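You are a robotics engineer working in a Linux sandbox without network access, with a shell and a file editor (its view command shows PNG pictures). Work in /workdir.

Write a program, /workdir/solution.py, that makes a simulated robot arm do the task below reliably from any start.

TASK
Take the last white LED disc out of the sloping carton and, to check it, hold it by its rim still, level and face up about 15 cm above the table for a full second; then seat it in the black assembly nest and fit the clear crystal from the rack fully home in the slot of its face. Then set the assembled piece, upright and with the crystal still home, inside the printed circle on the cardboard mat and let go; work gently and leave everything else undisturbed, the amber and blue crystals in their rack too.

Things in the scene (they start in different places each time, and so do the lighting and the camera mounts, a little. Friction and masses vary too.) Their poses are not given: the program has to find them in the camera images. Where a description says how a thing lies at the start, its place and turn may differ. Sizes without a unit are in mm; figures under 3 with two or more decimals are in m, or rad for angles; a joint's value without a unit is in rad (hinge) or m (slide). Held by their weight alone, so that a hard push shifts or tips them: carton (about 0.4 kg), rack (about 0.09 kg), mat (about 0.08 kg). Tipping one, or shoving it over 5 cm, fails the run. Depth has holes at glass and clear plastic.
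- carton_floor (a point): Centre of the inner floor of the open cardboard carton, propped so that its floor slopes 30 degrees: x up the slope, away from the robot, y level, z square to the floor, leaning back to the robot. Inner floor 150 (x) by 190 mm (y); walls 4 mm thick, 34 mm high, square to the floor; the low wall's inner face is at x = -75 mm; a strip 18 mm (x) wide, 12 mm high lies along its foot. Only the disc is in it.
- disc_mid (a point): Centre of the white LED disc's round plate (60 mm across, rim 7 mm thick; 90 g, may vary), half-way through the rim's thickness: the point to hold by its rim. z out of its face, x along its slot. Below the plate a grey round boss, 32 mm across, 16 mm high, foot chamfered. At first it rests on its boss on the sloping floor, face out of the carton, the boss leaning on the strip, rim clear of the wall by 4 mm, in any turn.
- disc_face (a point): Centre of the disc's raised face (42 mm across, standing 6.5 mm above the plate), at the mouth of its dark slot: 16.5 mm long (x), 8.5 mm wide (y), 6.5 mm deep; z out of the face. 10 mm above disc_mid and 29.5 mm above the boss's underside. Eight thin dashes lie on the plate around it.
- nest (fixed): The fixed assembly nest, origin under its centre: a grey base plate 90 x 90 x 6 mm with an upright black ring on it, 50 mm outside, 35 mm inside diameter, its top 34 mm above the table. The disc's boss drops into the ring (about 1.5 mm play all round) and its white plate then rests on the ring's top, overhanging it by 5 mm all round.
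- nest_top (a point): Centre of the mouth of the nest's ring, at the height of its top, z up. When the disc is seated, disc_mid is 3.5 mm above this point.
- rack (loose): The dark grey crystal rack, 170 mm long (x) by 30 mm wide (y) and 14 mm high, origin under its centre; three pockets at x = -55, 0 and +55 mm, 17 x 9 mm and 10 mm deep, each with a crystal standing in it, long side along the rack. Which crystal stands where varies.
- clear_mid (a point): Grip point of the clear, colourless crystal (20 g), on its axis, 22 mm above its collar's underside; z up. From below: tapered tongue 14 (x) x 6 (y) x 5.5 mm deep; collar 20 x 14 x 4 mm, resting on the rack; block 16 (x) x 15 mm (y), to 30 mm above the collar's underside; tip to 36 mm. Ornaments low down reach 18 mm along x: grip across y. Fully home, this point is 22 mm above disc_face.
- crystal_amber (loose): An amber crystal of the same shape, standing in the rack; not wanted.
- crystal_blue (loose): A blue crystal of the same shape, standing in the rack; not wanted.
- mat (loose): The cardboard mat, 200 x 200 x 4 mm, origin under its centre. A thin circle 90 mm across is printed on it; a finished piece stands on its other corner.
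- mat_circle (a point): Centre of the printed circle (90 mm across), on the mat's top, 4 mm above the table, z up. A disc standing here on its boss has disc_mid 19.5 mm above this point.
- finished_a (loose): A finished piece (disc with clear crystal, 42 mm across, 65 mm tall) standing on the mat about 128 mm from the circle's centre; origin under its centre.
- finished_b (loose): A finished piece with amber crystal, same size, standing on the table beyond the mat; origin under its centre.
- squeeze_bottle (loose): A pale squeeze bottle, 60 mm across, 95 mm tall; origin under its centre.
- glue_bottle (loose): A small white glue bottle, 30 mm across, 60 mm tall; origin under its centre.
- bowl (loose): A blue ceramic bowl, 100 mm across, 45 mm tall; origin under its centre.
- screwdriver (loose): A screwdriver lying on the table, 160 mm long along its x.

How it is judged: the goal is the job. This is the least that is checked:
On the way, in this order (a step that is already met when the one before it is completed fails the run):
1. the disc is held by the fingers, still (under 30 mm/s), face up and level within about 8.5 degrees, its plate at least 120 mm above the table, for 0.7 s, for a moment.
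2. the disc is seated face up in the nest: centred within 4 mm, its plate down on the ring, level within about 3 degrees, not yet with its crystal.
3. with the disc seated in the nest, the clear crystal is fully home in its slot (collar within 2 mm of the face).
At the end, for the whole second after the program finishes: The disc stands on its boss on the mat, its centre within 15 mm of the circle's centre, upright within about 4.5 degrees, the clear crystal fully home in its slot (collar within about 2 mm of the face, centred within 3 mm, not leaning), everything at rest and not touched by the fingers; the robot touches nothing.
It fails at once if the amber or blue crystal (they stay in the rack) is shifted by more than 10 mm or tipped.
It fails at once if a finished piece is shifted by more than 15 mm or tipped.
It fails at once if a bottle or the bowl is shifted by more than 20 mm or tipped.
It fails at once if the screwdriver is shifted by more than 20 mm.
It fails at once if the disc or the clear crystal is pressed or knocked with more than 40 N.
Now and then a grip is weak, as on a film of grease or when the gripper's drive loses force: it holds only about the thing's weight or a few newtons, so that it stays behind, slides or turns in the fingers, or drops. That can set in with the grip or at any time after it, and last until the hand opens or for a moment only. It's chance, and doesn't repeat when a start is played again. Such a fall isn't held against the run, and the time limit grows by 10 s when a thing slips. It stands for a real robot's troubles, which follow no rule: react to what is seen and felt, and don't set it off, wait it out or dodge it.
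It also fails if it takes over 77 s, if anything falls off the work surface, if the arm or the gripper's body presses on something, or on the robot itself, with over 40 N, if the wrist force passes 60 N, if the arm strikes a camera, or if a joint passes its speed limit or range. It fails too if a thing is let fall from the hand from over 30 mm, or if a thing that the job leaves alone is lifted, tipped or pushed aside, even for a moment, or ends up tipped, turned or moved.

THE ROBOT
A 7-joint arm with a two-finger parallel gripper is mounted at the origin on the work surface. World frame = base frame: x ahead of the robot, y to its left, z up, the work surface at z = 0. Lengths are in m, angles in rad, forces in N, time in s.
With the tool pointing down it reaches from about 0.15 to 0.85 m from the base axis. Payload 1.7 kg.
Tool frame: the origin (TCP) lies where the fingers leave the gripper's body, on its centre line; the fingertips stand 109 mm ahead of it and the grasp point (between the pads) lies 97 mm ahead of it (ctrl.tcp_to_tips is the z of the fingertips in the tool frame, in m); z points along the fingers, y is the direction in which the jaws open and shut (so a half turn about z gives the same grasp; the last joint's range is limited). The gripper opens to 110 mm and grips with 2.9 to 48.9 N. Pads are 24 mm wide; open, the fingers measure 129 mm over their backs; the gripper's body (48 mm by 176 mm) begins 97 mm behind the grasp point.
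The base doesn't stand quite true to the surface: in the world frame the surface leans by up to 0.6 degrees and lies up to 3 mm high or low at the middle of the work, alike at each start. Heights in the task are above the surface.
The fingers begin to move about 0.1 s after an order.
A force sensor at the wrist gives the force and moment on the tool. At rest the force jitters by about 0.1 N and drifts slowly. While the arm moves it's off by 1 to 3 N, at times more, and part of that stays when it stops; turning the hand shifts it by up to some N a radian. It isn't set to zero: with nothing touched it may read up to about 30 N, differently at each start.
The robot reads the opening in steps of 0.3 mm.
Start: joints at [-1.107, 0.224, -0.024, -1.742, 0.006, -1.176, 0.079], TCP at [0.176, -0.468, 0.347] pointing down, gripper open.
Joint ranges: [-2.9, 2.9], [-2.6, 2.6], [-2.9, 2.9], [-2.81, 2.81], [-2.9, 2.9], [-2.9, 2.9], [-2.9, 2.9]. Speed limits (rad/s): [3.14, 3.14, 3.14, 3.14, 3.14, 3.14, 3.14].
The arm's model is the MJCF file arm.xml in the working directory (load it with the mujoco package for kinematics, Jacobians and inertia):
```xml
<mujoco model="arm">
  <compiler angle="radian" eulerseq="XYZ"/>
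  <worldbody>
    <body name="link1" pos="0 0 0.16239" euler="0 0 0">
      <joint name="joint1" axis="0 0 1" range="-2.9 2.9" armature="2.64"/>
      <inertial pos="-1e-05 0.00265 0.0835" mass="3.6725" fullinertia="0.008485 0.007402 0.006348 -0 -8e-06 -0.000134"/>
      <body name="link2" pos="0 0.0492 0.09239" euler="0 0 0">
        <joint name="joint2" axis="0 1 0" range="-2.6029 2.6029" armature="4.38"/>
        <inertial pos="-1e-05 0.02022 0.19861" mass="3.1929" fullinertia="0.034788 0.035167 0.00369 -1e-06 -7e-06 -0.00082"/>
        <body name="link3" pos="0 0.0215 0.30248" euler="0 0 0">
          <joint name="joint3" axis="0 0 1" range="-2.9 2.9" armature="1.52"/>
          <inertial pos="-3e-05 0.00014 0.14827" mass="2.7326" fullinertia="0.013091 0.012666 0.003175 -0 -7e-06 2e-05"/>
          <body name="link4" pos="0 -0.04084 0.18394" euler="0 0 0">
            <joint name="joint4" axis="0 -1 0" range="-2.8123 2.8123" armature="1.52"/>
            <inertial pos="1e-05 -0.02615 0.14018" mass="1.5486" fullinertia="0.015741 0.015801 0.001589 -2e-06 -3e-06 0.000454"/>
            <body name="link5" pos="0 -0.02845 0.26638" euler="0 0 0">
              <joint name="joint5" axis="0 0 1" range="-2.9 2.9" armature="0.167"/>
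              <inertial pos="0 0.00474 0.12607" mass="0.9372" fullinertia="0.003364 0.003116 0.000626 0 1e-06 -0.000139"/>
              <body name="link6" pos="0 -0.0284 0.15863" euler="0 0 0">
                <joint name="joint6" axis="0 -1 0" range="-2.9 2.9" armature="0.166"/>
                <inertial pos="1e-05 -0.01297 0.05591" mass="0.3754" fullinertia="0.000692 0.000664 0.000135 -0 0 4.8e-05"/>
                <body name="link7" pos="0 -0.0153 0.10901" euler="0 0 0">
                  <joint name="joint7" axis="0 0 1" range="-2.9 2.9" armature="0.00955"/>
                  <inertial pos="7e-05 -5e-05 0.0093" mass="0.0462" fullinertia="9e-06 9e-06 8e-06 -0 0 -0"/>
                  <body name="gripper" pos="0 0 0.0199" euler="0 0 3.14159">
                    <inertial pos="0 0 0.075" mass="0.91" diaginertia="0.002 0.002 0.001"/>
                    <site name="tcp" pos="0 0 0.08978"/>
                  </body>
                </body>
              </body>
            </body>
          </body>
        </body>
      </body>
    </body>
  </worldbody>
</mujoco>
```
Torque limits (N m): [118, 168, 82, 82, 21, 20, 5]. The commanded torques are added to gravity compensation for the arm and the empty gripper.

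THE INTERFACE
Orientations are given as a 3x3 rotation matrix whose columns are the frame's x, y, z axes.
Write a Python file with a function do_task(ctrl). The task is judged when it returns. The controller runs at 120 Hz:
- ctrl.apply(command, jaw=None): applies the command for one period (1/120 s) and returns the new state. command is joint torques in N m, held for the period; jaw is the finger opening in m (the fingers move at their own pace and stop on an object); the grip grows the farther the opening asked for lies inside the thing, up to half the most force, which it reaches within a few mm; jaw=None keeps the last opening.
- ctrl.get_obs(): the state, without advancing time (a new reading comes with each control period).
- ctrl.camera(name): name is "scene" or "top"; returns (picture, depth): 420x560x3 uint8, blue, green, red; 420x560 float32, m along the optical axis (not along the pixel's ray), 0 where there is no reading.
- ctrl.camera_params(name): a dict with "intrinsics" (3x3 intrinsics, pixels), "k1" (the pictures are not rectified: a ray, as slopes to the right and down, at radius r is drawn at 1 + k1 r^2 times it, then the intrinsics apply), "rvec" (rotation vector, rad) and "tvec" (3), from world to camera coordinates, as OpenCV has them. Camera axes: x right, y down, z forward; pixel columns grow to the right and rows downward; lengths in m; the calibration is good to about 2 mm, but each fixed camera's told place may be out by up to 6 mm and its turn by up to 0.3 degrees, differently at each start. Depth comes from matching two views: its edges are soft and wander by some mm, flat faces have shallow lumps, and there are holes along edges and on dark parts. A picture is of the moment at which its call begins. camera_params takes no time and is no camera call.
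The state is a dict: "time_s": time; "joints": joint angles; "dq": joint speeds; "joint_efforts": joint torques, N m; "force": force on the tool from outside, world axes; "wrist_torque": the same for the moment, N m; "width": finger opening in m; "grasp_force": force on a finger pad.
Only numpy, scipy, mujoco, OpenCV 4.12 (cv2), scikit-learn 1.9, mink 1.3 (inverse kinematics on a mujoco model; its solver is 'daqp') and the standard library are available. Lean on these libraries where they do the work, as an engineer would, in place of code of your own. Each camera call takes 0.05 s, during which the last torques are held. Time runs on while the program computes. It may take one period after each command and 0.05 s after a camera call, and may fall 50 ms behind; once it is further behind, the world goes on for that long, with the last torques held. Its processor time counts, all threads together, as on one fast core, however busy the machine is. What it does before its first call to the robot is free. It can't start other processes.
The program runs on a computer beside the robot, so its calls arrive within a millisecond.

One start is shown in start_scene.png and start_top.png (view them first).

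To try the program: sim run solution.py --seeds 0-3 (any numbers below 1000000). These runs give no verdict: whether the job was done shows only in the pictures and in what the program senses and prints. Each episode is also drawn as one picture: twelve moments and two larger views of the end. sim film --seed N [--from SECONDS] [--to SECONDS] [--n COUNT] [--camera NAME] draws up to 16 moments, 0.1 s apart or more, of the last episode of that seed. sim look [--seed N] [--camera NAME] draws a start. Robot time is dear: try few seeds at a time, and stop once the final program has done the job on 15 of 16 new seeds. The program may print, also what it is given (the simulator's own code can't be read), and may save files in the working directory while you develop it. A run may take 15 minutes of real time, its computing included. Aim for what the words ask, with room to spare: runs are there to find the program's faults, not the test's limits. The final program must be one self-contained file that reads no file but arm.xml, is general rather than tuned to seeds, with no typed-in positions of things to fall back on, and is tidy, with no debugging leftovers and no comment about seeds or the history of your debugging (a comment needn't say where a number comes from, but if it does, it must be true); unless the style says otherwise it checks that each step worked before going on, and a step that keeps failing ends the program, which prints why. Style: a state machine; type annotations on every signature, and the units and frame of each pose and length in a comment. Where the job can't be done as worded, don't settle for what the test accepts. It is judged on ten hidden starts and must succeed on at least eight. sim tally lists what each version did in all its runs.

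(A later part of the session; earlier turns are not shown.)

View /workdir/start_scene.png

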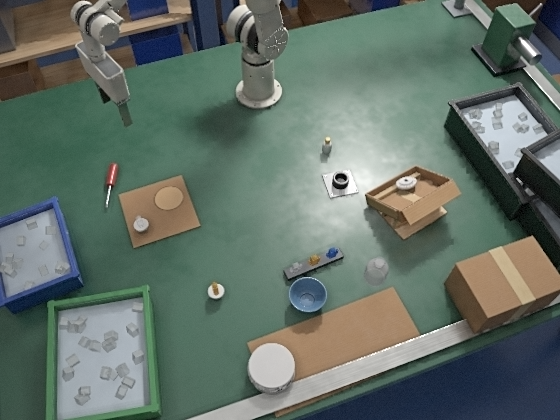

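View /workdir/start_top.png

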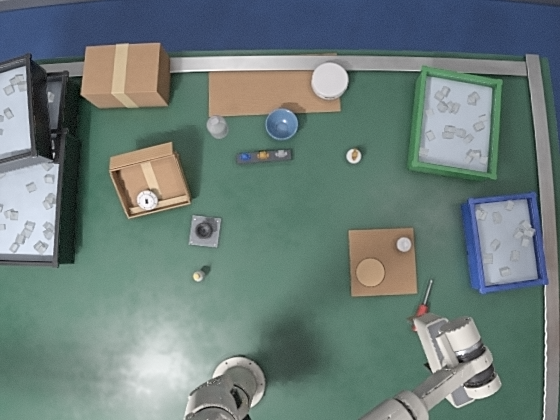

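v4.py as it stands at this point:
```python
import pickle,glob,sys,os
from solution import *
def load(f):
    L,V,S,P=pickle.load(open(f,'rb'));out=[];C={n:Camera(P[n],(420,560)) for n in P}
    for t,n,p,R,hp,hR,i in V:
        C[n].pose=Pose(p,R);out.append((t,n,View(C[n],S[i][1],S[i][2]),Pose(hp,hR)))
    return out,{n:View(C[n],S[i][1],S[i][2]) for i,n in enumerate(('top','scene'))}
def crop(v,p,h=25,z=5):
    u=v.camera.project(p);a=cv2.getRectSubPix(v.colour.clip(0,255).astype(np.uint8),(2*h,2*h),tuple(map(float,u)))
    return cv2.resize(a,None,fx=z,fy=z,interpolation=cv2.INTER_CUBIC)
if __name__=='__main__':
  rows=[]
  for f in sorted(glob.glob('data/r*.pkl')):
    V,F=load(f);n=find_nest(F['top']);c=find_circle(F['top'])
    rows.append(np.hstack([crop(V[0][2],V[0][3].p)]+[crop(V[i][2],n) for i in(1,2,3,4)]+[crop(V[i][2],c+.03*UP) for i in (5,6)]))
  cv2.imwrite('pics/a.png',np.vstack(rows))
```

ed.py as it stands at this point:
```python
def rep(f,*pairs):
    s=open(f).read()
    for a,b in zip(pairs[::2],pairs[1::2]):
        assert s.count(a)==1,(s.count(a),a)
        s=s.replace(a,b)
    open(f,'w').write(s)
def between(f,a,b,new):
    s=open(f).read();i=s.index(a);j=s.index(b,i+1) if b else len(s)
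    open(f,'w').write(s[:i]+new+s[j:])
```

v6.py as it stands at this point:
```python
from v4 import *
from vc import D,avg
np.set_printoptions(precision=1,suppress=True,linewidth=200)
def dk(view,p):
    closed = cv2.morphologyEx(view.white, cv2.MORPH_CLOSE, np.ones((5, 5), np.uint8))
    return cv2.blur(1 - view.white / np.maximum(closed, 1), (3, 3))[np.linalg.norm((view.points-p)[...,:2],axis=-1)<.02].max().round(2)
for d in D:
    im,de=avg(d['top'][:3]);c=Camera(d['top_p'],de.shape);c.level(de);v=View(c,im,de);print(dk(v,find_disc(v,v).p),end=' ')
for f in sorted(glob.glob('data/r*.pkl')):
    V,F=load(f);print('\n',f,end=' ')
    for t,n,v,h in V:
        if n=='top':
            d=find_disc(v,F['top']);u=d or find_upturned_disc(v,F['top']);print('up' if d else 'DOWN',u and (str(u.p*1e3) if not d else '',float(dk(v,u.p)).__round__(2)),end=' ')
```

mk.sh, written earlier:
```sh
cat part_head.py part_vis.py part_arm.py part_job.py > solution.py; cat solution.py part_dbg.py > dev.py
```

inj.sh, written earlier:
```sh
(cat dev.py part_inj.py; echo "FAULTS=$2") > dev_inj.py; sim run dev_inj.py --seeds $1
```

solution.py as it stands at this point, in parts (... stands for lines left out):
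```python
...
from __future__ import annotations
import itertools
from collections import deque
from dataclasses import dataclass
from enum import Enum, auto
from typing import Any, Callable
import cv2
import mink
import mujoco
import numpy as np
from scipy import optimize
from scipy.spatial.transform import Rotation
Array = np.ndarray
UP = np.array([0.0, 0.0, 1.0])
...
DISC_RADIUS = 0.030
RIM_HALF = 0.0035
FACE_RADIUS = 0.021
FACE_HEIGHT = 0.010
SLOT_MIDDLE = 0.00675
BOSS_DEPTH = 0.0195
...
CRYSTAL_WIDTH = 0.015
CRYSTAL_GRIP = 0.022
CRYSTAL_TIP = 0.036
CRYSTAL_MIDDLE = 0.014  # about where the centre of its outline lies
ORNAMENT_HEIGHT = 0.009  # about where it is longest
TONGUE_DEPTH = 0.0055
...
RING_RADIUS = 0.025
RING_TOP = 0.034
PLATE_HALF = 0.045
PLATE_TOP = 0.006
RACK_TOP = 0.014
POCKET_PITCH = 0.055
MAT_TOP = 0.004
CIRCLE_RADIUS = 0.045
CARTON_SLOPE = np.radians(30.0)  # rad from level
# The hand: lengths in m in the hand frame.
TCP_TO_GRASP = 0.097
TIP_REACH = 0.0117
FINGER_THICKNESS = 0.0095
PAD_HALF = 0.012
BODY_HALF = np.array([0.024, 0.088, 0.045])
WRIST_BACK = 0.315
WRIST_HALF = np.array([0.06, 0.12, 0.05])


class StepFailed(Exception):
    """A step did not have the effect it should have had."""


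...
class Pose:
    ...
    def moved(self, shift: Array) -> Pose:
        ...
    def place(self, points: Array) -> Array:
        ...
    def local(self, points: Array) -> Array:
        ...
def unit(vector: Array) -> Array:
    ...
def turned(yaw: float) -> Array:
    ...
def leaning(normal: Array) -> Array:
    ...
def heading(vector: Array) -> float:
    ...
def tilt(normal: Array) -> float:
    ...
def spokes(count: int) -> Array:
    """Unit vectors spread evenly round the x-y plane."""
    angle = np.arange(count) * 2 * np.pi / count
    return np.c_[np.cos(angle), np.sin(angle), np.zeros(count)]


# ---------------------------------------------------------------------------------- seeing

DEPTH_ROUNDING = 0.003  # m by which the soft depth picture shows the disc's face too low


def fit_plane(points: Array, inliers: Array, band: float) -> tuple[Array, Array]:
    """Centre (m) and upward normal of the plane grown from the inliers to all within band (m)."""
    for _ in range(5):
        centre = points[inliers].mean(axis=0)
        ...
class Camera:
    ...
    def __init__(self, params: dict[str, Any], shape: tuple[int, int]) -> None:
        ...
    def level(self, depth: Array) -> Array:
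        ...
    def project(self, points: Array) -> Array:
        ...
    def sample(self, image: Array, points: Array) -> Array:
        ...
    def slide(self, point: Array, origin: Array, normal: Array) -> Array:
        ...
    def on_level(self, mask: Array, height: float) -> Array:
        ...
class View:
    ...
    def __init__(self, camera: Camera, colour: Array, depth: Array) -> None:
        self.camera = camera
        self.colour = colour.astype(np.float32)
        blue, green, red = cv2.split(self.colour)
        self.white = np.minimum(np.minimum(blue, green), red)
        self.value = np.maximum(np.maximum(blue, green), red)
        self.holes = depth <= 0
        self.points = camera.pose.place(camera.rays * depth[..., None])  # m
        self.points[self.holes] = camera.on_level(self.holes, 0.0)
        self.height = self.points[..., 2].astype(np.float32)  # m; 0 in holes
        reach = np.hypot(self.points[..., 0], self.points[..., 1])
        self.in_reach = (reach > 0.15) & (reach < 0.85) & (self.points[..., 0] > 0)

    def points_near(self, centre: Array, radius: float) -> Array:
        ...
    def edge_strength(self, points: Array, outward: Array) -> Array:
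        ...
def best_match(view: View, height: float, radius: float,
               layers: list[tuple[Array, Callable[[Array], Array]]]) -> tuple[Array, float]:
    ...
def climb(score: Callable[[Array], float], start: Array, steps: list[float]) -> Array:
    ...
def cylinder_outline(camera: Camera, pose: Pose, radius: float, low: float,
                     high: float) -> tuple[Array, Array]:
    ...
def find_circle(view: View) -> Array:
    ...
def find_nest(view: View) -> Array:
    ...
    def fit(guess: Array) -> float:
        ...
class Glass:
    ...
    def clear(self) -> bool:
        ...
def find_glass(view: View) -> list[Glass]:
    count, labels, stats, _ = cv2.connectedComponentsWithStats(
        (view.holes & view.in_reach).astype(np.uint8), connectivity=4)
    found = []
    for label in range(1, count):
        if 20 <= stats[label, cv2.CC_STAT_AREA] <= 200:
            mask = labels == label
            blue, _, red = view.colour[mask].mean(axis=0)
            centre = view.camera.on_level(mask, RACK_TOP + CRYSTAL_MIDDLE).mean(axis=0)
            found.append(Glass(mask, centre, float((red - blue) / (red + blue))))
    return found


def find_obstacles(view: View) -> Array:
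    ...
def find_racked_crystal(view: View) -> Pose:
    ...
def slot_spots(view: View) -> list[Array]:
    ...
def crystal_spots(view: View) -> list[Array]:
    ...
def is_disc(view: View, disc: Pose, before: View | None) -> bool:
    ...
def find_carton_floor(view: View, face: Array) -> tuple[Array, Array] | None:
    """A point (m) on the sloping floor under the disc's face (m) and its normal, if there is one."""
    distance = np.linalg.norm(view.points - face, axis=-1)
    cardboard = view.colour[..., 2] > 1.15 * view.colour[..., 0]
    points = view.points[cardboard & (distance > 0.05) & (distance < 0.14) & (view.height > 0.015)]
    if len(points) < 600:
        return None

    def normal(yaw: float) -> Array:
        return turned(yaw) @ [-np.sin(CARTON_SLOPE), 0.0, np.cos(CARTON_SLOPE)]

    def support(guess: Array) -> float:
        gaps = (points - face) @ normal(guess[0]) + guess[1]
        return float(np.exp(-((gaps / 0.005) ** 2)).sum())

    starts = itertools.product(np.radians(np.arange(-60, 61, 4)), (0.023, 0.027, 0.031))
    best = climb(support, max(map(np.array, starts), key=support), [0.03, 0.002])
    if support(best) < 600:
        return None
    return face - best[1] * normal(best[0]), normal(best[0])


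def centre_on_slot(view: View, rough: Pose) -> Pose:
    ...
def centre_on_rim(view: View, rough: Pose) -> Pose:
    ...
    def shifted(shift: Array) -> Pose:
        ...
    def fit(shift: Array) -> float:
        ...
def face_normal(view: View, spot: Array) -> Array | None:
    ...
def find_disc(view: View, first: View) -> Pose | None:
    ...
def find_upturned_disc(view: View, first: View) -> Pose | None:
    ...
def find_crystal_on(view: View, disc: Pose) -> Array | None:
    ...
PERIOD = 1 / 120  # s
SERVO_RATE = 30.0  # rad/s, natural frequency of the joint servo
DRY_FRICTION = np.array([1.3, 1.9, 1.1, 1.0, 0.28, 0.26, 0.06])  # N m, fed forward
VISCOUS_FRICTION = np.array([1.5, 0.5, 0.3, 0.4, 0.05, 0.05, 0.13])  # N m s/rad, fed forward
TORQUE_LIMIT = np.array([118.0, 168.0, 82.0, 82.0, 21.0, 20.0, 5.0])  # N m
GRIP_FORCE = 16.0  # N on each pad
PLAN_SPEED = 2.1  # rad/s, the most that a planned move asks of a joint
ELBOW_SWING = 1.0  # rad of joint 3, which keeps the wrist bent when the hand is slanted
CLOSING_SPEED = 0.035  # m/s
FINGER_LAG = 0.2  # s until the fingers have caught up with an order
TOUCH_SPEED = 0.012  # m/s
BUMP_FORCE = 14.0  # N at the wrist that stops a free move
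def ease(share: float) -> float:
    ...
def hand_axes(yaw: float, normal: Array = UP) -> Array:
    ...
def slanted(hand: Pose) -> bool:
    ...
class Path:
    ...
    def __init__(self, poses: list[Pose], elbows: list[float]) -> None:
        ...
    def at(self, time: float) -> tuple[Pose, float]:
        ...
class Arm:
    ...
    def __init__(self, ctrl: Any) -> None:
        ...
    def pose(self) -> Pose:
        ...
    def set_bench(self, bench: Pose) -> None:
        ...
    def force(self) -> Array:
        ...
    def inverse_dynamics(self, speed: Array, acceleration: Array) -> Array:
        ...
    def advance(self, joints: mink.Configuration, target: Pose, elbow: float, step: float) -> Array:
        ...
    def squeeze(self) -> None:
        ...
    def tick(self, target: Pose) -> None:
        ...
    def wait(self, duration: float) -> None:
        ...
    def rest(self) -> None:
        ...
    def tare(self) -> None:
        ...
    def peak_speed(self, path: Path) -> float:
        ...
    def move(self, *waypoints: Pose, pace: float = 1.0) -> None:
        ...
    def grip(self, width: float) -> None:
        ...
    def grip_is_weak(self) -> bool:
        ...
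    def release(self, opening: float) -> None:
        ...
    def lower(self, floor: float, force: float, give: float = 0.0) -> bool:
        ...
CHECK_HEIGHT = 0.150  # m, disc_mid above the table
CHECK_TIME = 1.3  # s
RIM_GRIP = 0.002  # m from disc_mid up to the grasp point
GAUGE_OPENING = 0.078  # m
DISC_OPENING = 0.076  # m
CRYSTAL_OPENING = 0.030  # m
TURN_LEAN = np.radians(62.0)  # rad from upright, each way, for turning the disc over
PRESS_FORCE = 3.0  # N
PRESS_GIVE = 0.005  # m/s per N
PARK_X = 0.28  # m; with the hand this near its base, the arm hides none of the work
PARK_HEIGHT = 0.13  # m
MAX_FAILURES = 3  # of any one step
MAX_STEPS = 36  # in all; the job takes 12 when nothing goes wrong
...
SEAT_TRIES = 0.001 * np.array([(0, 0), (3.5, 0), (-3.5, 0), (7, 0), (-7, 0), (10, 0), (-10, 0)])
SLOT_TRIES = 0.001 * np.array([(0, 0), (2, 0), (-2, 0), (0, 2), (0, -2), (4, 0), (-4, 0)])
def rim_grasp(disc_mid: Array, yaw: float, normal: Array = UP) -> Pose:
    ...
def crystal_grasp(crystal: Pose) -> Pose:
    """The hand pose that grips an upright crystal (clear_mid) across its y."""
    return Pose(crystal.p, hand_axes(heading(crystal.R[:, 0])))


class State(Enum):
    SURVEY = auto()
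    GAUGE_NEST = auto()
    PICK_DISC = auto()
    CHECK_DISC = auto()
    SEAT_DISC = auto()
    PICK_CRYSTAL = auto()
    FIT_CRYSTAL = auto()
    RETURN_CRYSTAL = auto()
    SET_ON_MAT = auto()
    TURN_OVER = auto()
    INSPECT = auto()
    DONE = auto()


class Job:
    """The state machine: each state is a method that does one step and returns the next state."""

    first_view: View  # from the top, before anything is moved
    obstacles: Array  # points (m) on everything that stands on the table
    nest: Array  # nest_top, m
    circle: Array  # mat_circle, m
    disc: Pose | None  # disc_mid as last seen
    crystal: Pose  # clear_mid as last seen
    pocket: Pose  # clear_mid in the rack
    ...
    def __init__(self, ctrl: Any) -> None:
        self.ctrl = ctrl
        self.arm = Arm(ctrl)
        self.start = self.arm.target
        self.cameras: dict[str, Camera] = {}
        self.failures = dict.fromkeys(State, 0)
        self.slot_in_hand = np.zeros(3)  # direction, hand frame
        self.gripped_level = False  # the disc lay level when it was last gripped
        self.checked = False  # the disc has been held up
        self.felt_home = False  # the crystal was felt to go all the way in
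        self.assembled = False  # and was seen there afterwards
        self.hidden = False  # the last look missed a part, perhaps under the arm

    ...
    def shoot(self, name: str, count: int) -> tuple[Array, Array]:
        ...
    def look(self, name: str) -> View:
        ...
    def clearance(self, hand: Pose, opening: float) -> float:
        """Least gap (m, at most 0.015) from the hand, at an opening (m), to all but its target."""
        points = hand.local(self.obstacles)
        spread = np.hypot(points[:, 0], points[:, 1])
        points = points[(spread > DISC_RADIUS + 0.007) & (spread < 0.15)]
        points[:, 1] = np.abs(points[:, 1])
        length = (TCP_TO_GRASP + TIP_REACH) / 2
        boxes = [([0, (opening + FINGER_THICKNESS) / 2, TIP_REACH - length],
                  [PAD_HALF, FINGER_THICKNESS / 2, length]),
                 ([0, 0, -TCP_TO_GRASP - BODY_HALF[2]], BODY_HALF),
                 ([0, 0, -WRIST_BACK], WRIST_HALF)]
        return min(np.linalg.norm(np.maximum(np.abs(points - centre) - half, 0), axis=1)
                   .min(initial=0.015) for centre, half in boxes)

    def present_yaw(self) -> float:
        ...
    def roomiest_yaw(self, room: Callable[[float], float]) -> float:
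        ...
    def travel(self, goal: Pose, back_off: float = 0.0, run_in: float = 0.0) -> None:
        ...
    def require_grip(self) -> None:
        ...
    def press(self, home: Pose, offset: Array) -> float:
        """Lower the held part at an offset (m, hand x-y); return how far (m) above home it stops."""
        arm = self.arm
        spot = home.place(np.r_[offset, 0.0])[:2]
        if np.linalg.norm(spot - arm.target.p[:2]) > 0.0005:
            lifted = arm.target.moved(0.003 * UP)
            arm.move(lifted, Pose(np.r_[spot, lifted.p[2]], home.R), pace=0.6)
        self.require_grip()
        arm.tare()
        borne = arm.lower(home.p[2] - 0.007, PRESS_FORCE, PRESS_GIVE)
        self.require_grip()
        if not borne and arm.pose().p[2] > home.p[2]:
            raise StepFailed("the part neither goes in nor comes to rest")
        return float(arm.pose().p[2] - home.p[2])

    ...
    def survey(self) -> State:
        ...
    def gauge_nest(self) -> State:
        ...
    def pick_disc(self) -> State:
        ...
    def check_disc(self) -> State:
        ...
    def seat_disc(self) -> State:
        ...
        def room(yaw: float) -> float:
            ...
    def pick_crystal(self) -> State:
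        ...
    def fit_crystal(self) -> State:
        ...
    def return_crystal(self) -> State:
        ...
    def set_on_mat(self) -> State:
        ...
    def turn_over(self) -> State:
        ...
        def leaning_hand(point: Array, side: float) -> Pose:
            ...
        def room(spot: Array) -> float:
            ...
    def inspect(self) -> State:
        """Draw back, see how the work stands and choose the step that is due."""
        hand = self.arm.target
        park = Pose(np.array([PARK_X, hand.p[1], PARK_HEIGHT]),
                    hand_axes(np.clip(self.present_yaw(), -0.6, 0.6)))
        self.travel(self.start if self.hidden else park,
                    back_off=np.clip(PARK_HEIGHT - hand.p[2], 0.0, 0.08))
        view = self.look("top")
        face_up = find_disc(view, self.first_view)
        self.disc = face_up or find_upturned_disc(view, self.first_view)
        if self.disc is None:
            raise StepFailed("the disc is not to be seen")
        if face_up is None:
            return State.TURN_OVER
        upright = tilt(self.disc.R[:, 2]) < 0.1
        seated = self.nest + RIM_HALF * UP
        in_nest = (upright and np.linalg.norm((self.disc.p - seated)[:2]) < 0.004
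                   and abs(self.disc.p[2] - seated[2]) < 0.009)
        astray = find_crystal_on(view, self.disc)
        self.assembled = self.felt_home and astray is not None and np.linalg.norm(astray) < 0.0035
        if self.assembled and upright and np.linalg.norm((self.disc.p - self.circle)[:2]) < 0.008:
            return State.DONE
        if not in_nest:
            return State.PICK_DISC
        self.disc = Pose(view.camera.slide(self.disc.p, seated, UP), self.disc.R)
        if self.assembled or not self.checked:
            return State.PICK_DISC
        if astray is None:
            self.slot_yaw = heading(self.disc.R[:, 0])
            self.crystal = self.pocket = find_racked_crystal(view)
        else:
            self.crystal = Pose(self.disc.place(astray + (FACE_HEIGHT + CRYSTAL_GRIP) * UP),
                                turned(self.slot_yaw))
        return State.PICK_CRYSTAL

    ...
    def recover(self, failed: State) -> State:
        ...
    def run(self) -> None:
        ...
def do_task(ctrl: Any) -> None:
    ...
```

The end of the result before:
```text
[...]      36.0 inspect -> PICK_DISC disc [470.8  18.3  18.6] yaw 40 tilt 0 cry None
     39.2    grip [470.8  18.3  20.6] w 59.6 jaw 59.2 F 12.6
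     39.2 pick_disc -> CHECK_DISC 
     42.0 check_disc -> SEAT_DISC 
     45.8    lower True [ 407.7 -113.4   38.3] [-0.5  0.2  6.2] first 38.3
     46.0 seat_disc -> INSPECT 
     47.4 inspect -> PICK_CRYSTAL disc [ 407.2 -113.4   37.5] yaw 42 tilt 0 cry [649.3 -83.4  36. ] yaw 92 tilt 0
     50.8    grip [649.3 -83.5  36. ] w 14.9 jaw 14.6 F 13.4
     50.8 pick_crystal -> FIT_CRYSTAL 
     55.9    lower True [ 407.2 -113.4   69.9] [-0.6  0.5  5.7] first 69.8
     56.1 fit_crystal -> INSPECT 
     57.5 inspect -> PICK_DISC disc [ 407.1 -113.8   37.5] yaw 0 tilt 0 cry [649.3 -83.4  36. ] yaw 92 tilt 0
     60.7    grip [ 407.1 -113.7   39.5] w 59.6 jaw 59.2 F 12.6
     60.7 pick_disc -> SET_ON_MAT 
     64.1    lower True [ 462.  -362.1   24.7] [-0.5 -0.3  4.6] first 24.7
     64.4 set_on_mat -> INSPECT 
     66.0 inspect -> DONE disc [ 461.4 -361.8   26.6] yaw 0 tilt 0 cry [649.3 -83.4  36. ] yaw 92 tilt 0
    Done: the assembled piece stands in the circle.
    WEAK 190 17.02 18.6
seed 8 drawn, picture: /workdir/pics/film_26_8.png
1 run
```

```bash
cd /workdir; F='grip \[|lower False|drawn|^1 run'; sh inj.sh 9 "[('check_disc',3.3),('fit_crystal',0.)]" | grep -Ev "$F"; sh inj.sh 10 "[('check_disc',0.),('set_on_mat',1.1)]"| grep -Ev "$F"; sh inj.sh 11 "[('fit_crystal',1.6)]"| grep -Ev "$F"
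```

```text
seed 9: stopped at 77.00 s: out of time (77.0 s, 0.23 s of it while the program computed)
  peaks (forces smoothed over 0.04 s; joint_speed as a share of its limit): {'wrist_N': 9.14, 'joint_speed': 0.67}
  printed:
      0.5 survey -> GAUGE_NEST id 4170 nest [ 417.  -138.2   34. ] circ [ 458. -286.    4.] disc [523.9 299.3  45.7] yaw 36 tilt 30 cry None
     11.3    lower True [ 408.3 -143.9   47.9] [-0.8  0.5  7.1] first 48.0
     11.3 gauge_nest -> PICK_DISC [-4.9  6.6  2.2]
     16.0 pick_disc -> CHECK_DISC 
     19.4 check_disc -> raised 
    CHECK_DISC failed: the grip on the disc went weak
     23.4 seat_disc -> raised 
    SEAT_DISC failed: the part slipped from the fingers
     25.3 inspect -> TURN_OVER disc [ 543.4 -115.8   10. ] yaw 0 tilt 0 cry None
     29.3    lower True [ 543.5 -115.8   15.3] [-0.1 -1.2  2.5] first 15.2
     38.2    lower True [ 479.8 -247.8   26.5] [0.9 1.3 3.2] first 26.3
     38.9 turn_over -> INSPECT 
     41.5 inspect -> PICK_DISC disc [ 484.2 -207.8   25.4] yaw 23 tilt 44 cry None
     45.9 pick_disc -> CHECK_DISC 
     50.0 check_disc -> SEAT_DISC 
     53.3    lower True [ 417.  -138.2   43.6] [-0.   0.5  4.8] first 43.6
     53.6 seat_disc -> INSPECT 
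     55.0 inspect -> PICK_DISC disc [ 417.2 -137.    37.5] yaw 29 tilt 0 cry None
     58.1 pick_disc -> CHECK_DISC 
     60.5 check_disc -> SEAT_DISC 
     64.1    lower True [ 417.  -138.2   39.5] [-0.1 -0.2  5.4] first 39.4
     64.4 seat_disc -> INSPECT 
     65.8 inspect -> PICK_CRYSTAL disc [ 416.8 -138.2   37.5] yaw 28 tilt 0 cry [ 642.9 -115.4   36. ] yaw -86 tilt 0
     69.9 pick_crystal -> FIT_CRYSTAL 
     72.6 fit_crystal -> raised 
    FIT_CRYSTAL failed: the part slipped from the fingers
     74.3 inspect -> PICK_CRYSTAL disc [ 416.8 -138.2   37.5] yaw 28 tilt 0 cry [ 644.5 -115.    36. ] yaw -86 tilt 0
    WEAK 381 19.4 71.58
    Exception ignored in: <_io.TextIOWrapper mode='rw' encoding='UTF-8'>
    Traceback (most recent call last):
    BrokenPipeError: [Errno 32] Broken pipe
seed 10: ran (56.9 s, 0.57 s of it while the program computed)
  peaks (forces smoothed over 0.04 s; joint_speed as a share of its limit): {'wrist_N': 11.55, 'joint_speed': 0.67}
  printed:
      0.5 survey -> GAUGE_NEST id 5116 nest [511.6   3.8  34. ] circ [ 462. -386.    4.] disc [645.5 143.7  45.6] yaw 7 tilt 30 cry None
     10.6    lower True [506.7   3.7  49.2] [-1.3  1.   8.4] first 49.1
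     10.6 gauge_nest -> PICK_DISC [-1.9 13.5  3.5]
     15.3 pick_disc -> CHECK_DISC 
     18.1 check_disc -> raised 
    CHECK_DISC failed: the part slipped from the fingers
     19.8 inspect -> PICK_DISC disc [646.1 144.9  45.1] yaw 8 tilt 30 cry None
     24.1 pick_disc -> CHECK_DISC 
     28.2 check_disc -> SEAT_DISC 
     31.9    lower True [511.6   4.1  39.6] [-0.3 -0.   6.1] first 39.5
     32.1 seat_disc -> INSPECT 
     33.8 inspect -> PICK_CRYSTAL disc [510.7   4.7  37.5] yaw 2 tilt 0 cry [ 642.1 -132.    36. ] yaw 88 tilt 0
     37.8 pick_crystal -> FIT_CRYSTAL 
     42.2    lower True [510.7   4.7  69.3] [-0.5  0.2  5.7] first 69.2
     42.4 fit_crystal -> INSPECT 
     44.0 inspect -> PICK_DISC disc [510.9   4.5  37.5] yaw 0 tilt 0 cry [ 642.1 -132.    36. ] yaw 88 tilt 0
     47.5 pick_disc -> SET_ON_MAT 
     50.7    lower True [ 461.9 -386.2   31.9] [-0.5  0.1  4.3] first 31.8
     50.7 set_on_mat -> raised 
    SET_ON_MAT failed: the part slipped from the fingers
     52.6 inspect -> raised disc None cry [ 642.1 -132.    36. ] yaw 88 tilt 0
    INSPECT failed: the disc is not to be seen
     54.6 inspect -> raised disc None cry [ 642.1 -132.    36. ] yaw 88 tilt 0
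    INSPECT failed: the disc is not to be seen
     55.4 inspect -> raised disc None cry [ 642.1 -132.    36. ] yaw 88 tilt 0
    INSPECT failed: the disc is not to be seen
    Giving up: INSPECT has failed 3 times.
    WEAK 381 15.38 50.27
seed 11: ran (38.79 s, 0.29 s of it while the program computed)
  peaks (forces smoothed over 0.04 s; joint_speed as a share of its limit): {'wrist_N': 7.4, 'joint_speed': 0.67}
  printed:
      0.5 survey -> GAUGE_NEST id 4257 nest [425.7 -65.6  34. ] circ [ 414. -328.    4.] disc [414.5 262.   44.9] yaw -22 tilt 30 cry None
     10.0    lower True [431.5 -64.9  48.5] [-1.7  1.3  7.5] first 48.6
     10.0 gauge_nest -> PICK_DISC [3.3 9.4 2.8]
     15.2 pick_disc -> CHECK_DISC 
     19.3 check_disc -> SEAT_DISC 
     23.0    lower True [425.7 -65.5  39.4] [-0.7  0.3  5.8] first 39.4
     23.2 seat_disc -> INSPECT 
     24.6 inspect -> PICK_CRYSTAL disc [427.1 -64.8  37.5] yaw -20 tilt 0 cry [518.7  16.9  36. ] yaw -84 tilt 0
     28.2 pick_crystal -> FIT_CRYSTAL 
     32.5 fit_crystal -> raised 
    FIT_CRYSTAL failed: the part slipped from the fingers
     34.3 inspect -> raised disc [427.  -64.9  37.5] yaw -19 tilt 0 cry [518.7  16.9  36. ] yaw -84 tilt 0
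    INSPECT failed: the clear crystal is not to be seen standing in the rack
     36.7 inspect -> raised disc [427.1 -64.9  37.5] yaw -19 tilt 0 cry [518.7  16.9  36. ] yaw -84 tilt 0
    INSPECT failed: the clear crystal is not to be seen standing in the rack
     37.3 inspect -> raised disc [427.  -64.9  37.5] yaw -19 tilt 0 cry [518.7  16.9  36. ] yaw -84 tilt 0
    INSPECT failed: the clear crystal is not to be seen standing in the rack
    Giving up: INSPECT has failed 3 times.
    WEAK 190 29.92 31.49
```

```bash
cd /workdir; python - <<'E'
from v4 import *
o=[]
for f,p in(('5116',[.47,-.28,0]),('4257',[.48,-.03,0])):
    V,F=load(f'data/r{f}.pkl');v=V[-1][2];a=crop(v,np.array(p),60,5);v.colour[v.holes]=(0,0,255);o.append(np.hstack([a,crop(v,np.array(p),60,5)]))
cv2.imwrite('pics/a.png',np.vstack(o))
E
```

View /workdir/pics/a.png

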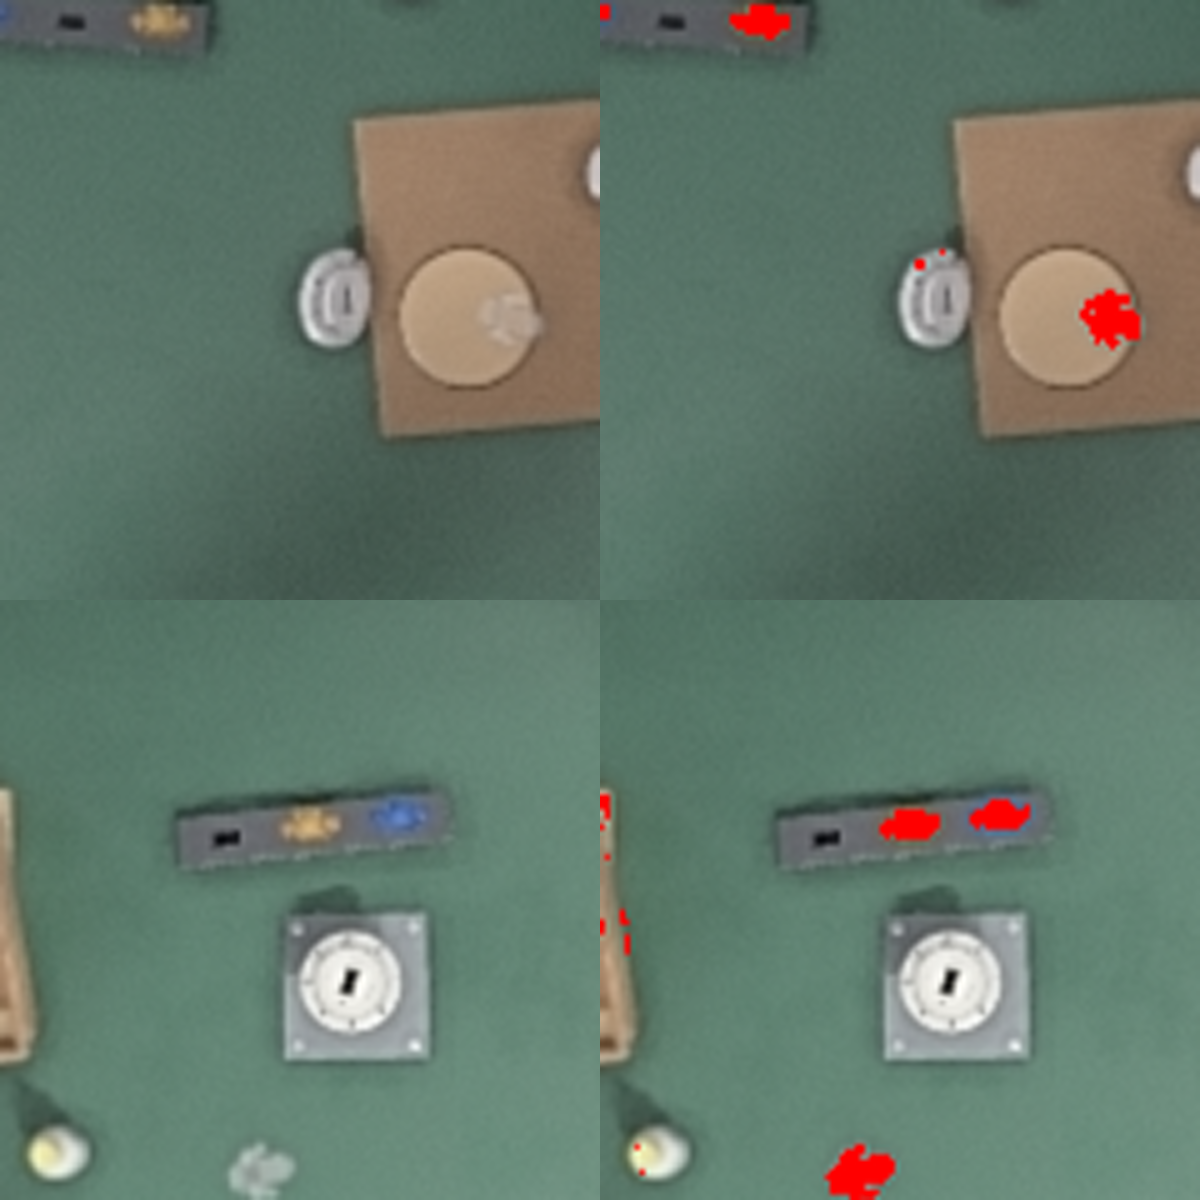

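```bash
cd /workdir; python - <<'E'
from ed import *
rep('part_vis.py','''        self.holes = depth <= 0
''','''        _, labels, stats, _ = cv2.connectedComponentsWithStats((depth <= 0).astype(np.uint8))
        specks = stats[labels, cv2.CC_STAT_AREA] < GLASS_AREA[0]
        depth = np.where(specks, cv2.morphologyEx(depth, cv2.MORPH_CLOSE, np.ones((5, 5))), depth)
        self.holes = depth <= 0
''','if 20 <= stats[label, cv2.CC_STAT_AREA] <= 200','if GLASS_AREA[0] <= stats[label, cv2.CC_STAT_AREA] <= GLASS_AREA[1]',
'DEPTH_ROUNDING =','GLASS_AREA = (20, 200)  # pixels, least and most of a crystal\'s hole in the depth picture\nDEPTH_ROUNDING =',
'''"""A point (m) on the sloping floor under the disc's face (m) and its normal, if there is one."""''','''"""A point (m) and the normal of the sloping floor under the disc's face (m), if any."""''')
rep('part_job.py','''    crystal: Pose  # clear_mid as last seen
''','','''        self.slot_in_hand = np.zeros''','''        self.crystal: Pose | None = None  # clear_mid as last seen, once its turn has come
        self.slot_in_hand = np.zeros''','astray = find_crystal_on(view, self.disc)','astray = find_crystal_on(view, self.disc) if self.crystal else None',
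'Lower the held part at an offset (m, hand x-y); return how far (m) above home it stops.','Lower the held part at an offset (m, hand x-y); return its height (m) above home.')
rep('part_head.py','''FINGER_THICKNESS''','''FINGER_THICKNESS''','BODY_HALF = np.array([0.024, 0.088, 0.045])','BODY_HALF = np.array([0.024, 0.088, 0.045])  # half sizes of a box round the gripper\'s body','WRIST_HALF = np.array([0.06, 0.12, 0.05])','WRIST_HALF = np.array([0.06, 0.12, 0.05])  # and of one round the wrist')
E
sh mk.sh; awk 'length>100' solution.py; wc -l solution.py; python v6.py; echo; sed -n '/- moving/,/- the job/p' solution.py; sim run solution.py --seeds 100-107
```

```text
1117 solution.py
0.56 0.64 0.7 0.69 0.62 0.64 0.55 0.63 0.64 0.61 0.73 0.59 
 data/r4069.pkl up ('', 0.63) up ('', 0.63) up ('', 0.32) up ('', 0.35) 
 data/r4077.pkl DOWN ('[481.1   1.   10. ]', 0.31) up ('', 0.76) up ('', 0.79) up ('', 0.32) up ('', 0.34) 
 data/r4170.pkl DOWN ('[ 534.6 -104.9   10. ]', 0.3) DOWN ('[ 534.6 -105.    10. ]', 0.3) DOWN ('[ 534.6 -105.    10. ]', 0.3) DOWN None 
 data/r4257.pkl up ('', 0.66) up ('', 0.67) up ('', 0.67) up ('', 0.67) 
 data/r4629.pkl up ('', 0.64) up ('', 0.38) up ('', 0.25) 
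 data/r4637.pkl up ('', 0.7) up ('', 0.21) up ('', 0.2) 
 data/r4844.pkl up ('', 0.72) up ('', 0.15) up ('', 0.12) 
 data/r4872.pkl up ('', 0.75) up ('', 0.34) up ('', 0.28) 
 data/r5116.pkl up ('', 0.6) up ('', 0.67) up ('', 0.34) DOWN None DOWN None DOWN None 
 data/r5124.pkl up ('', 0.78) up ('', 0.36) up ('', 0.31) 
 data/r5132.pkl up ('', 0.71) up ('', 0.37) up ('', 0.32) 
 data/r5581.pkl up ('', 0.72) up ('', 0.29) up ('', 0.13) 
# ---------------------------------------------------------------------------------- moving

PERIOD = 1 / 120  # s
SERVO_RATE = 30.0  # rad/s, natural frequency of the joint servo
DRY_FRICTION = np.array([1.3, 1.9, 1.1, 1.0, 0.28, 0.26, 0.06])  # N m, fed forward
VISCOUS_FRICTION = np.array([1.5, 0.5, 0.3, 0.4, 0.05, 0.05, 0.13])  # N m s/rad, fed forward
TORQUE_LIMIT = np.array([118.0, 168.0, 82.0, 82.0, 21.0, 20.0, 5.0])  # N m
GRIP_FORCE = 16.0  # N on each pad
PLAN_SPEED = 2.1  # rad/s, the most that a planned move asks of a joint
ELBOW_SWING = 1.0  # rad of joint 3, which keeps the wrist bent when the hand is slanted
CLOSING_SPEED = 0.035  # m/s
FINGER_LAG = 0.2  # s until the fingers have caught up with an order
TOUCH_SPEED = 0.012  # m/s
BUMP_FORCE = 14.0  # N at the wrist that stops a free move


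def ease(share: float) -> float:
    """Minimum-jerk progress for a share of the time."""
    s = min(max(share, 0.0), 1.0)
    return s**3 * (10 - 15 * s + 6 * s**2)


def hand_axes(yaw: float, normal: Array = UP) -> Array:
    """Hand axes that point against the normal, x at yaw (rad) or, if handier, opposite to it."""
    yaw = (yaw + np.pi / 2) % np.pi - np.pi / 2
    return leaning(normal) @ turned(yaw) @ np.diag([1.0, -1.0, -1.0])


def slanted(hand: Pose) -> bool:
    return tilt(-hand.R[:, 2]) > 0.25


class Path:
    """Overlapping minimum-jerk legs through hand poses, each with its elbow angle (rad)."""

    def __init__(self, poses: list[Pose], elbows: list[float]) -> None:
        self.start, self.start_elbow = poses[0], elbows[0]
        self.legs = []
        begin = self.duration = 0.0  # s
        for before, after, swing in zip(poses, poses[1:], np.diff(elbows)):
            shift = after.p - before.p
            turn = Rotation.from_matrix(after.R @ before.R.T).as_rotvec()
            length, angle = np.linalg.norm(shift), max(np.linalg.norm(turn), 2 * abs(swing))
            span = max(0.05, 2.2 * length**0.5, 3.0 * length, 0.8 * angle**0.5, 0.9 * angle)
            begin = self.duration - 0.4 * min(span, self.duration - begin)
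            self.duration = begin + span
            self.legs.append((begin, span, shift, turn, swing))

    def at(self, time: float) -> tuple[Pose, float]:
        """Hand pose and elbow angle (rad) at a time (s)."""
        p, R, elbow = self.start.p, self.start.R, self.start_elbow
        for begin, span, shift, turn, swing in self.legs:
            share = ease((time - begin) / span)
            p, R = p + share * shift, Rotation.from_rotvec(share * turn).as_matrix() @ R
            elbow += share * swing
        return Pose(p, R), elbow


class Arm:
    """Torque control of the hand's pose, with moves that yield to the wrist force."""

    def __init__(self, ctrl: Any) -> None:
        self.model = mujoco.MjModel.from_xml_path("arm.xml")
        self.model.opt.gravity[:] = 0.0  # the robot compensates for it
        self.data = mujoco.MjData(self.model)
        self.limits = [mink.ConfigurationLimit(self.model, min_distance_from_limits=0.05),
                       mink.VelocityLimit(self.model, {f"joint{n}": 2.7 for n in range(1, 8)})]
        self.plan, self.trial = mink.Configuration(self.model), mink.Configuration(self.model)
        self.reach_task = mink.FrameTask("tcp", "site", position_cost=1.0, orientation_cost=0.3)
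        self.elbow_task = mink.PostureTask(self.model, cost=np.eye(7)[2])
        self.ctrl = ctrl
        self.obs = ctrl.get_obs()
        self.plan.update(self.obs["joints"])
        self.elbow = float(self.obs["joints"][2])  # rad, angle asked of joint 3
        self.bench = Pose(np.zeros(3), np.eye(3))  # the bench frame in the world frame
        self.target = self.pose()  # where the hand is asked to be
        self.plan_speed = np.zeros(7)  # rad/s
        self.integral = np.zeros(7)  # N m
        self.jaw = float(self.obs["width"])  # m, opening asked for
        self.held_width: float | None = None  # m, while a thing is held
        self.forces = deque([self.obs["force"]], maxlen=12)  # N, world frame
        self.force_zero = self.obs["force"]  # N, world frame
        self.first_touch = -np.inf  # m, the hand's height when the last lowering met something

    def pose(self) -> Pose:
        """Where the hand is."""
        self.data.qpos[:] = self.obs["joints"]
        mujoco.mj_kinematics(self.model, self.data)
        tcp = Pose(self.data.site("tcp").xpos, self.data.site("tcp").xmat.reshape(3, 3))
        return Pose(self.bench.local(tcp.place(TCP_TO_GRASP * UP)), self.bench.R.T @ tcp.R)

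    def set_bench(self, bench: Pose) -> None:
        """Take a better estimate of the bench frame (in the world frame) without moving."""
        self.target = Pose(bench.local(self.bench.place(self.target.p)),
                           bench.R.T @ self.bench.R @ self.target.R)
        self.bench = bench

    def force(self) -> Array:
        """Force (N) on the hand since the last tare."""
        return ((self.forces[-1] + self.forces[-2]) / 2 - self.force_zero) @ self.bench.R

    def inverse_dynamics(self, speed: Array, acceleration: Array) -> Array:
        """Joint torques (N m) for joint speeds (rad/s) and accelerations (rad/s^2)."""
        self.data.qpos[:] = self.obs["joints"]
        self.data.qvel[:] = speed
        self.data.qacc[:] = acceleration
        mujoco.mj_inverse(self.model, self.data)
        return self.data.qfrc_inverse.copy()

    def advance(self, joints: mink.Configuration, target: Pose, elbow: float, step: float) -> Array:
        """Take joints one time step (s) to a hand pose and elbow angle (rad); return rad/s."""
        self.reach_task.set_target(mink.SE3.from_rotation_and_translation(
            mink.SO3.from_matrix(self.bench.R @ target.R),
            self.bench.place(target.place(-TCP_TO_GRASP * UP))))
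        self.elbow_task.set_target(np.full(7, elbow))
        speed = mink.solve_ik(joints, [self.reach_task, self.elbow_task], step, "daqp",
                              damping=1e-5, limits=self.limits)
        joints.integrate_inplace(speed, step)
        return speed

    def squeeze(self) -> None:
        """Trim the jaw towards the grip force for one period."""
        lack = GRIP_FORCE - self.obs["grasp_force"]
        self.jaw = max(self.jaw - 1e-4 * lack * PERIOD, self.obs["width"] - 0.001)

    def tick(self, target: Pose) -> None:
        """Servo the hand to the target for one period."""
        self.target = target
        error = self.plan.q - self.obs["joints"]
        speed = self.advance(self.plan, target, self.elbow, PERIOD)
        mean_speed = (speed + self.plan_speed) / 2
        acceleration = (np.clip((speed - self.plan_speed) / PERIOD, -20, 20) + SERVO_RATE**2 * error
                        + 1.6 * SERVO_RATE * (mean_speed - self.obs["dq"]))
        self.plan_speed = speed
        self.integral += self.inverse_dynamics(np.zeros(7), 5 * SERVO_RATE**2 * PERIOD * error)
        torque = (self.inverse_dynamics(mean_speed, acceleration) + self.integral
                  + DRY_FRICTION * np.tanh(mean_speed / 0.01) + VISCOUS_FRICTION * mean_speed)
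        self.obs = self.ctrl.apply(np.clip(torque, -TORQUE_LIMIT, TORQUE_LIMIT), self.jaw)
        self.forces.append(self.obs["force"])
        if self.held_width is not None:
            self.squeeze()
            if self.obs["grasp_force"] < 0.1 and self.obs["width"] < self.held_width - 0.0007:
                self.held_width = None

    def wait(self, duration: float) -> None:
        """Hold the pose for a duration (s)."""
        for _ in range(round(duration / PERIOD)):
            self.tick(self.target)

    def rest(self) -> None:
        """Leave the arm to gravity compensation and friction, so that it stays put unattended."""
        self.wait(0.05)
        self.integral[:] = 0.0
        self.obs = self.ctrl.apply(self.integral, self.jaw)

    def tare(self) -> None:
        self.wait(0.15)
        self.force_zero = np.mean(self.forces, axis=0)

    def peak_speed(self, path: Path) -> float:
        """The highest joint speed (rad/s) that a path would take; infinite if out of reach."""
        self.trial.update(self.plan.q)
        times, step = np.linspace(0, path.duration, 25, retstep=True)
        peak = max(np.abs(self.advance(self.trial, *path.at(t), 1.0)).max() for t in times) / step
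        return peak if np.linalg.norm(self.reach_task.compute_error(self.trial)) < 0.003 else np.inf

    def move(self, *waypoints: Pose, pace: float = 1.0) -> None:
        """Pass through hand poses with rounded corners; stop if the hand bumps into something."""
        poses, goal = [self.target, *waypoints], waypoints[-1]
        swings = (-ELBOW_SWING, ELBOW_SWING) if slanted(goal) else (0.0,)
        paths = [Path(poses, [self.elbow if np.allclose(pose.R, self.target.R) else swing
                              for pose in poses]) for swing in swings]
        peak, path = min(((self.peak_speed(path), path) for path in paths), key=lambda x: x[0])
        if peak == np.inf:
            raise StepFailed("the arm cannot reach the pose")
        step = PERIOD * min(pace, PLAN_SPEED / max(peak, 0.1))
        for now in np.arange(step, path.duration + step, step):
            target, self.elbow = path.at(now)
            self.tick(target)
            if np.linalg.norm(self.force()) > BUMP_FORCE and now > 0.15:
                self.target = self.pose()
                self.wait(0.2)
                raise StepFailed("the hand bumped into something")

    def grip(self, width: float) -> None:
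        """Close on a thing of a width (m), giving way sideways to centre on it."""
        self.tare()
        across, speed, firm = self.target.R[:, 1], 0.0, 0
        closing_time = (self.jaw - width) / CLOSING_SPEED + FINGER_LAG
        for now in np.arange(0.0, closing_time + 2.0, PERIOD):
            if now < closing_time:
                self.jaw = max(self.jaw - CLOSING_SPEED * PERIOD, width - 0.0003)
            else:
                self.squeeze()
            push = self.force() @ across
            speed += 0.3 * (0.006 * (push - np.clip(push, -0.3, 0.3)) - speed)
            self.tick(self.target.moved(across * np.clip(speed, -0.03, 0.03) * PERIOD))
            shut = self.obs["grasp_force"] > 0.7 * GRIP_FORCE
            firm = firm + 1 if shut and abs(push) < 1.0 else 0
            if firm * PERIOD > 0.12:
                break
        if abs(self.obs["width"] - width) > 0.003:
            raise StepFailed(f"the fingers closed to {self.obs['width']:.4f} m, not {width:.4f} m")
        if self.grip_is_weak():
            raise StepFailed("the fingers do not build up their force")
        self.held_width = float(self.obs["width"])

    def grip_is_weak(self) -> bool:
        return self.obs["grasp_force"] < 0.5 * GRIP_FORCE

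    def release(self, opening: float) -> None:
        """Open the fingers to an opening (m)."""
        self.held_width = None
        self.jaw = opening
        for _ in range(round(1.0 / PERIOD)):
            self.tick(self.target)
            if self.obs["width"] > opening - 0.002:
                return
        raise StepFailed("the fingers do not open")

    def lower(self, floor: float, force: float, give: float = 0.0) -> bool:
        """Go down until a force (N) bears the hand up (True) or it is at height floor (m).

        Sideways it yields by give (m/s per N), which lets a chamfer lead it.
        """
        velocity, borne, touched = np.zeros(3), 0, False
        self.first_touch = -np.inf
        for _ in range(round(5.0 / PERIOD)):
            push = self.force()
            touched = push[2] > (0.6 if touched else 1.2)
            if push[2] > 0.6 * force:
                self.first_touch = max(self.first_touch, self.target.p[2])
            wish = give * (push - np.clip(push, -0.6, 0.6))
            wish[2] = 0.0003 * (push[2] - 1.5 * force) if touched else -TOUCH_SPEED
            wish = np.clip(wish, -TOUCH_SPEED, TOUCH_SPEED)
            velocity += (0.4 if touched else 0.08) * (wish - velocity)
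            self.tick(self.target.moved(velocity * PERIOD))
            borne = borne + 1 if push[2] > 0.7 * force else max(borne - 2, 0)
            if borne * PERIOD > 0.2:
                return True
            if self.target.p[2] < floor:
                break
        return False


# ---------------------------------------------------------------------------------- the job
seed 100: ran (45.63 s, 0.32 s of it while the program computed)
  peaks (forces smoothed over 0.04 s; joint_speed as a share of its limit): {'wrist_N': 8.53, 'joint_speed': 0.66}
  printed:
    Done: the assembled piece stands in the circle.
seed 101: ran (44.36 s, 0.3 s of it while the program computed)
  peaks (forces smoothed over 0.04 s; joint_speed as a share of its limit): {'wrist_N': 8.41, 'joint_speed': 0.67}
  printed:
    Done: the assembled piece stands in the circle.
seed 102: ran (44.51 s, 0.34 s of it while the program computed)
  peaks (forces smoothed over 0.04 s; joint_speed as a share of its limit): {'wrist_N': 8.6, 'joint_speed': 0.66}
  printed:
    Done: the assembled piece stands in the circle.
seed 103: ran (44.84 s, 0.29 s of it while the program computed)
  peaks (forces smoothed over 0.04 s; joint_speed as a share of its limit): {'wrist_N': 8.24, 'joint_speed': 0.66}
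  printed:
    Done: the assembled piece stands in the circle.
seed 104: ran (44.46 s, 0.25 s of it while the program computed)
  peaks (forces smoothed over 0.04 s; joint_speed as a share of its limit): {'wrist_N': 7.07, 'joint_speed': 0.66}
  printed:
    Done: the assembled piece stands in the circle.
seed 105: ran (45.89 s, 0.21 s of it while the program computed)
  peaks (forces smoothed over 0.04 s; joint_speed as a share of its limit): {'wrist_N': 6.92, 'joint_speed': 0.68}
  printed:
    Done: the assembled piece stands in the circle.
seed 106: ran (44.93 s, 0.2 s of it while the program computed)
  peaks (forces smoothed over 0.04 s; joint_speed as a share of its limit): {'wrist_N': 9.08, 'joint_speed': 0.66}
  printed:
    Done: the assembled piece stands in the circle.
seed 107: ran (51.03 s, 0.2 s of it while the program computed)
  peaks (forces smoothed over 0.04 s; joint_speed as a share of its limit): {'wrist_N': 9.09, 'joint_speed': 0.66}
  printed:
    Done: the assembled piece stands in the circle.
seed 100 drawn, picture: /workdir/pics/film_37_100.png
seed 101 drawn, picture: /workdir/pics/film_37_101.png
seed 102 drawn, picture: /workdir/pics/film_37_102.png
seed 103 drawn, picture: /workdir/pics/film_37_103.png
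seed 104 drawn, picture: /workdir/pics/film_37_104.png
seed 105 drawn, picture: /workdir/pics/film_37_105.png
seed 106 drawn, picture: /workdir/pics/film_37_106.png
seed 107 drawn, picture: /workdir/pics/film_37_107.png
8 run
```

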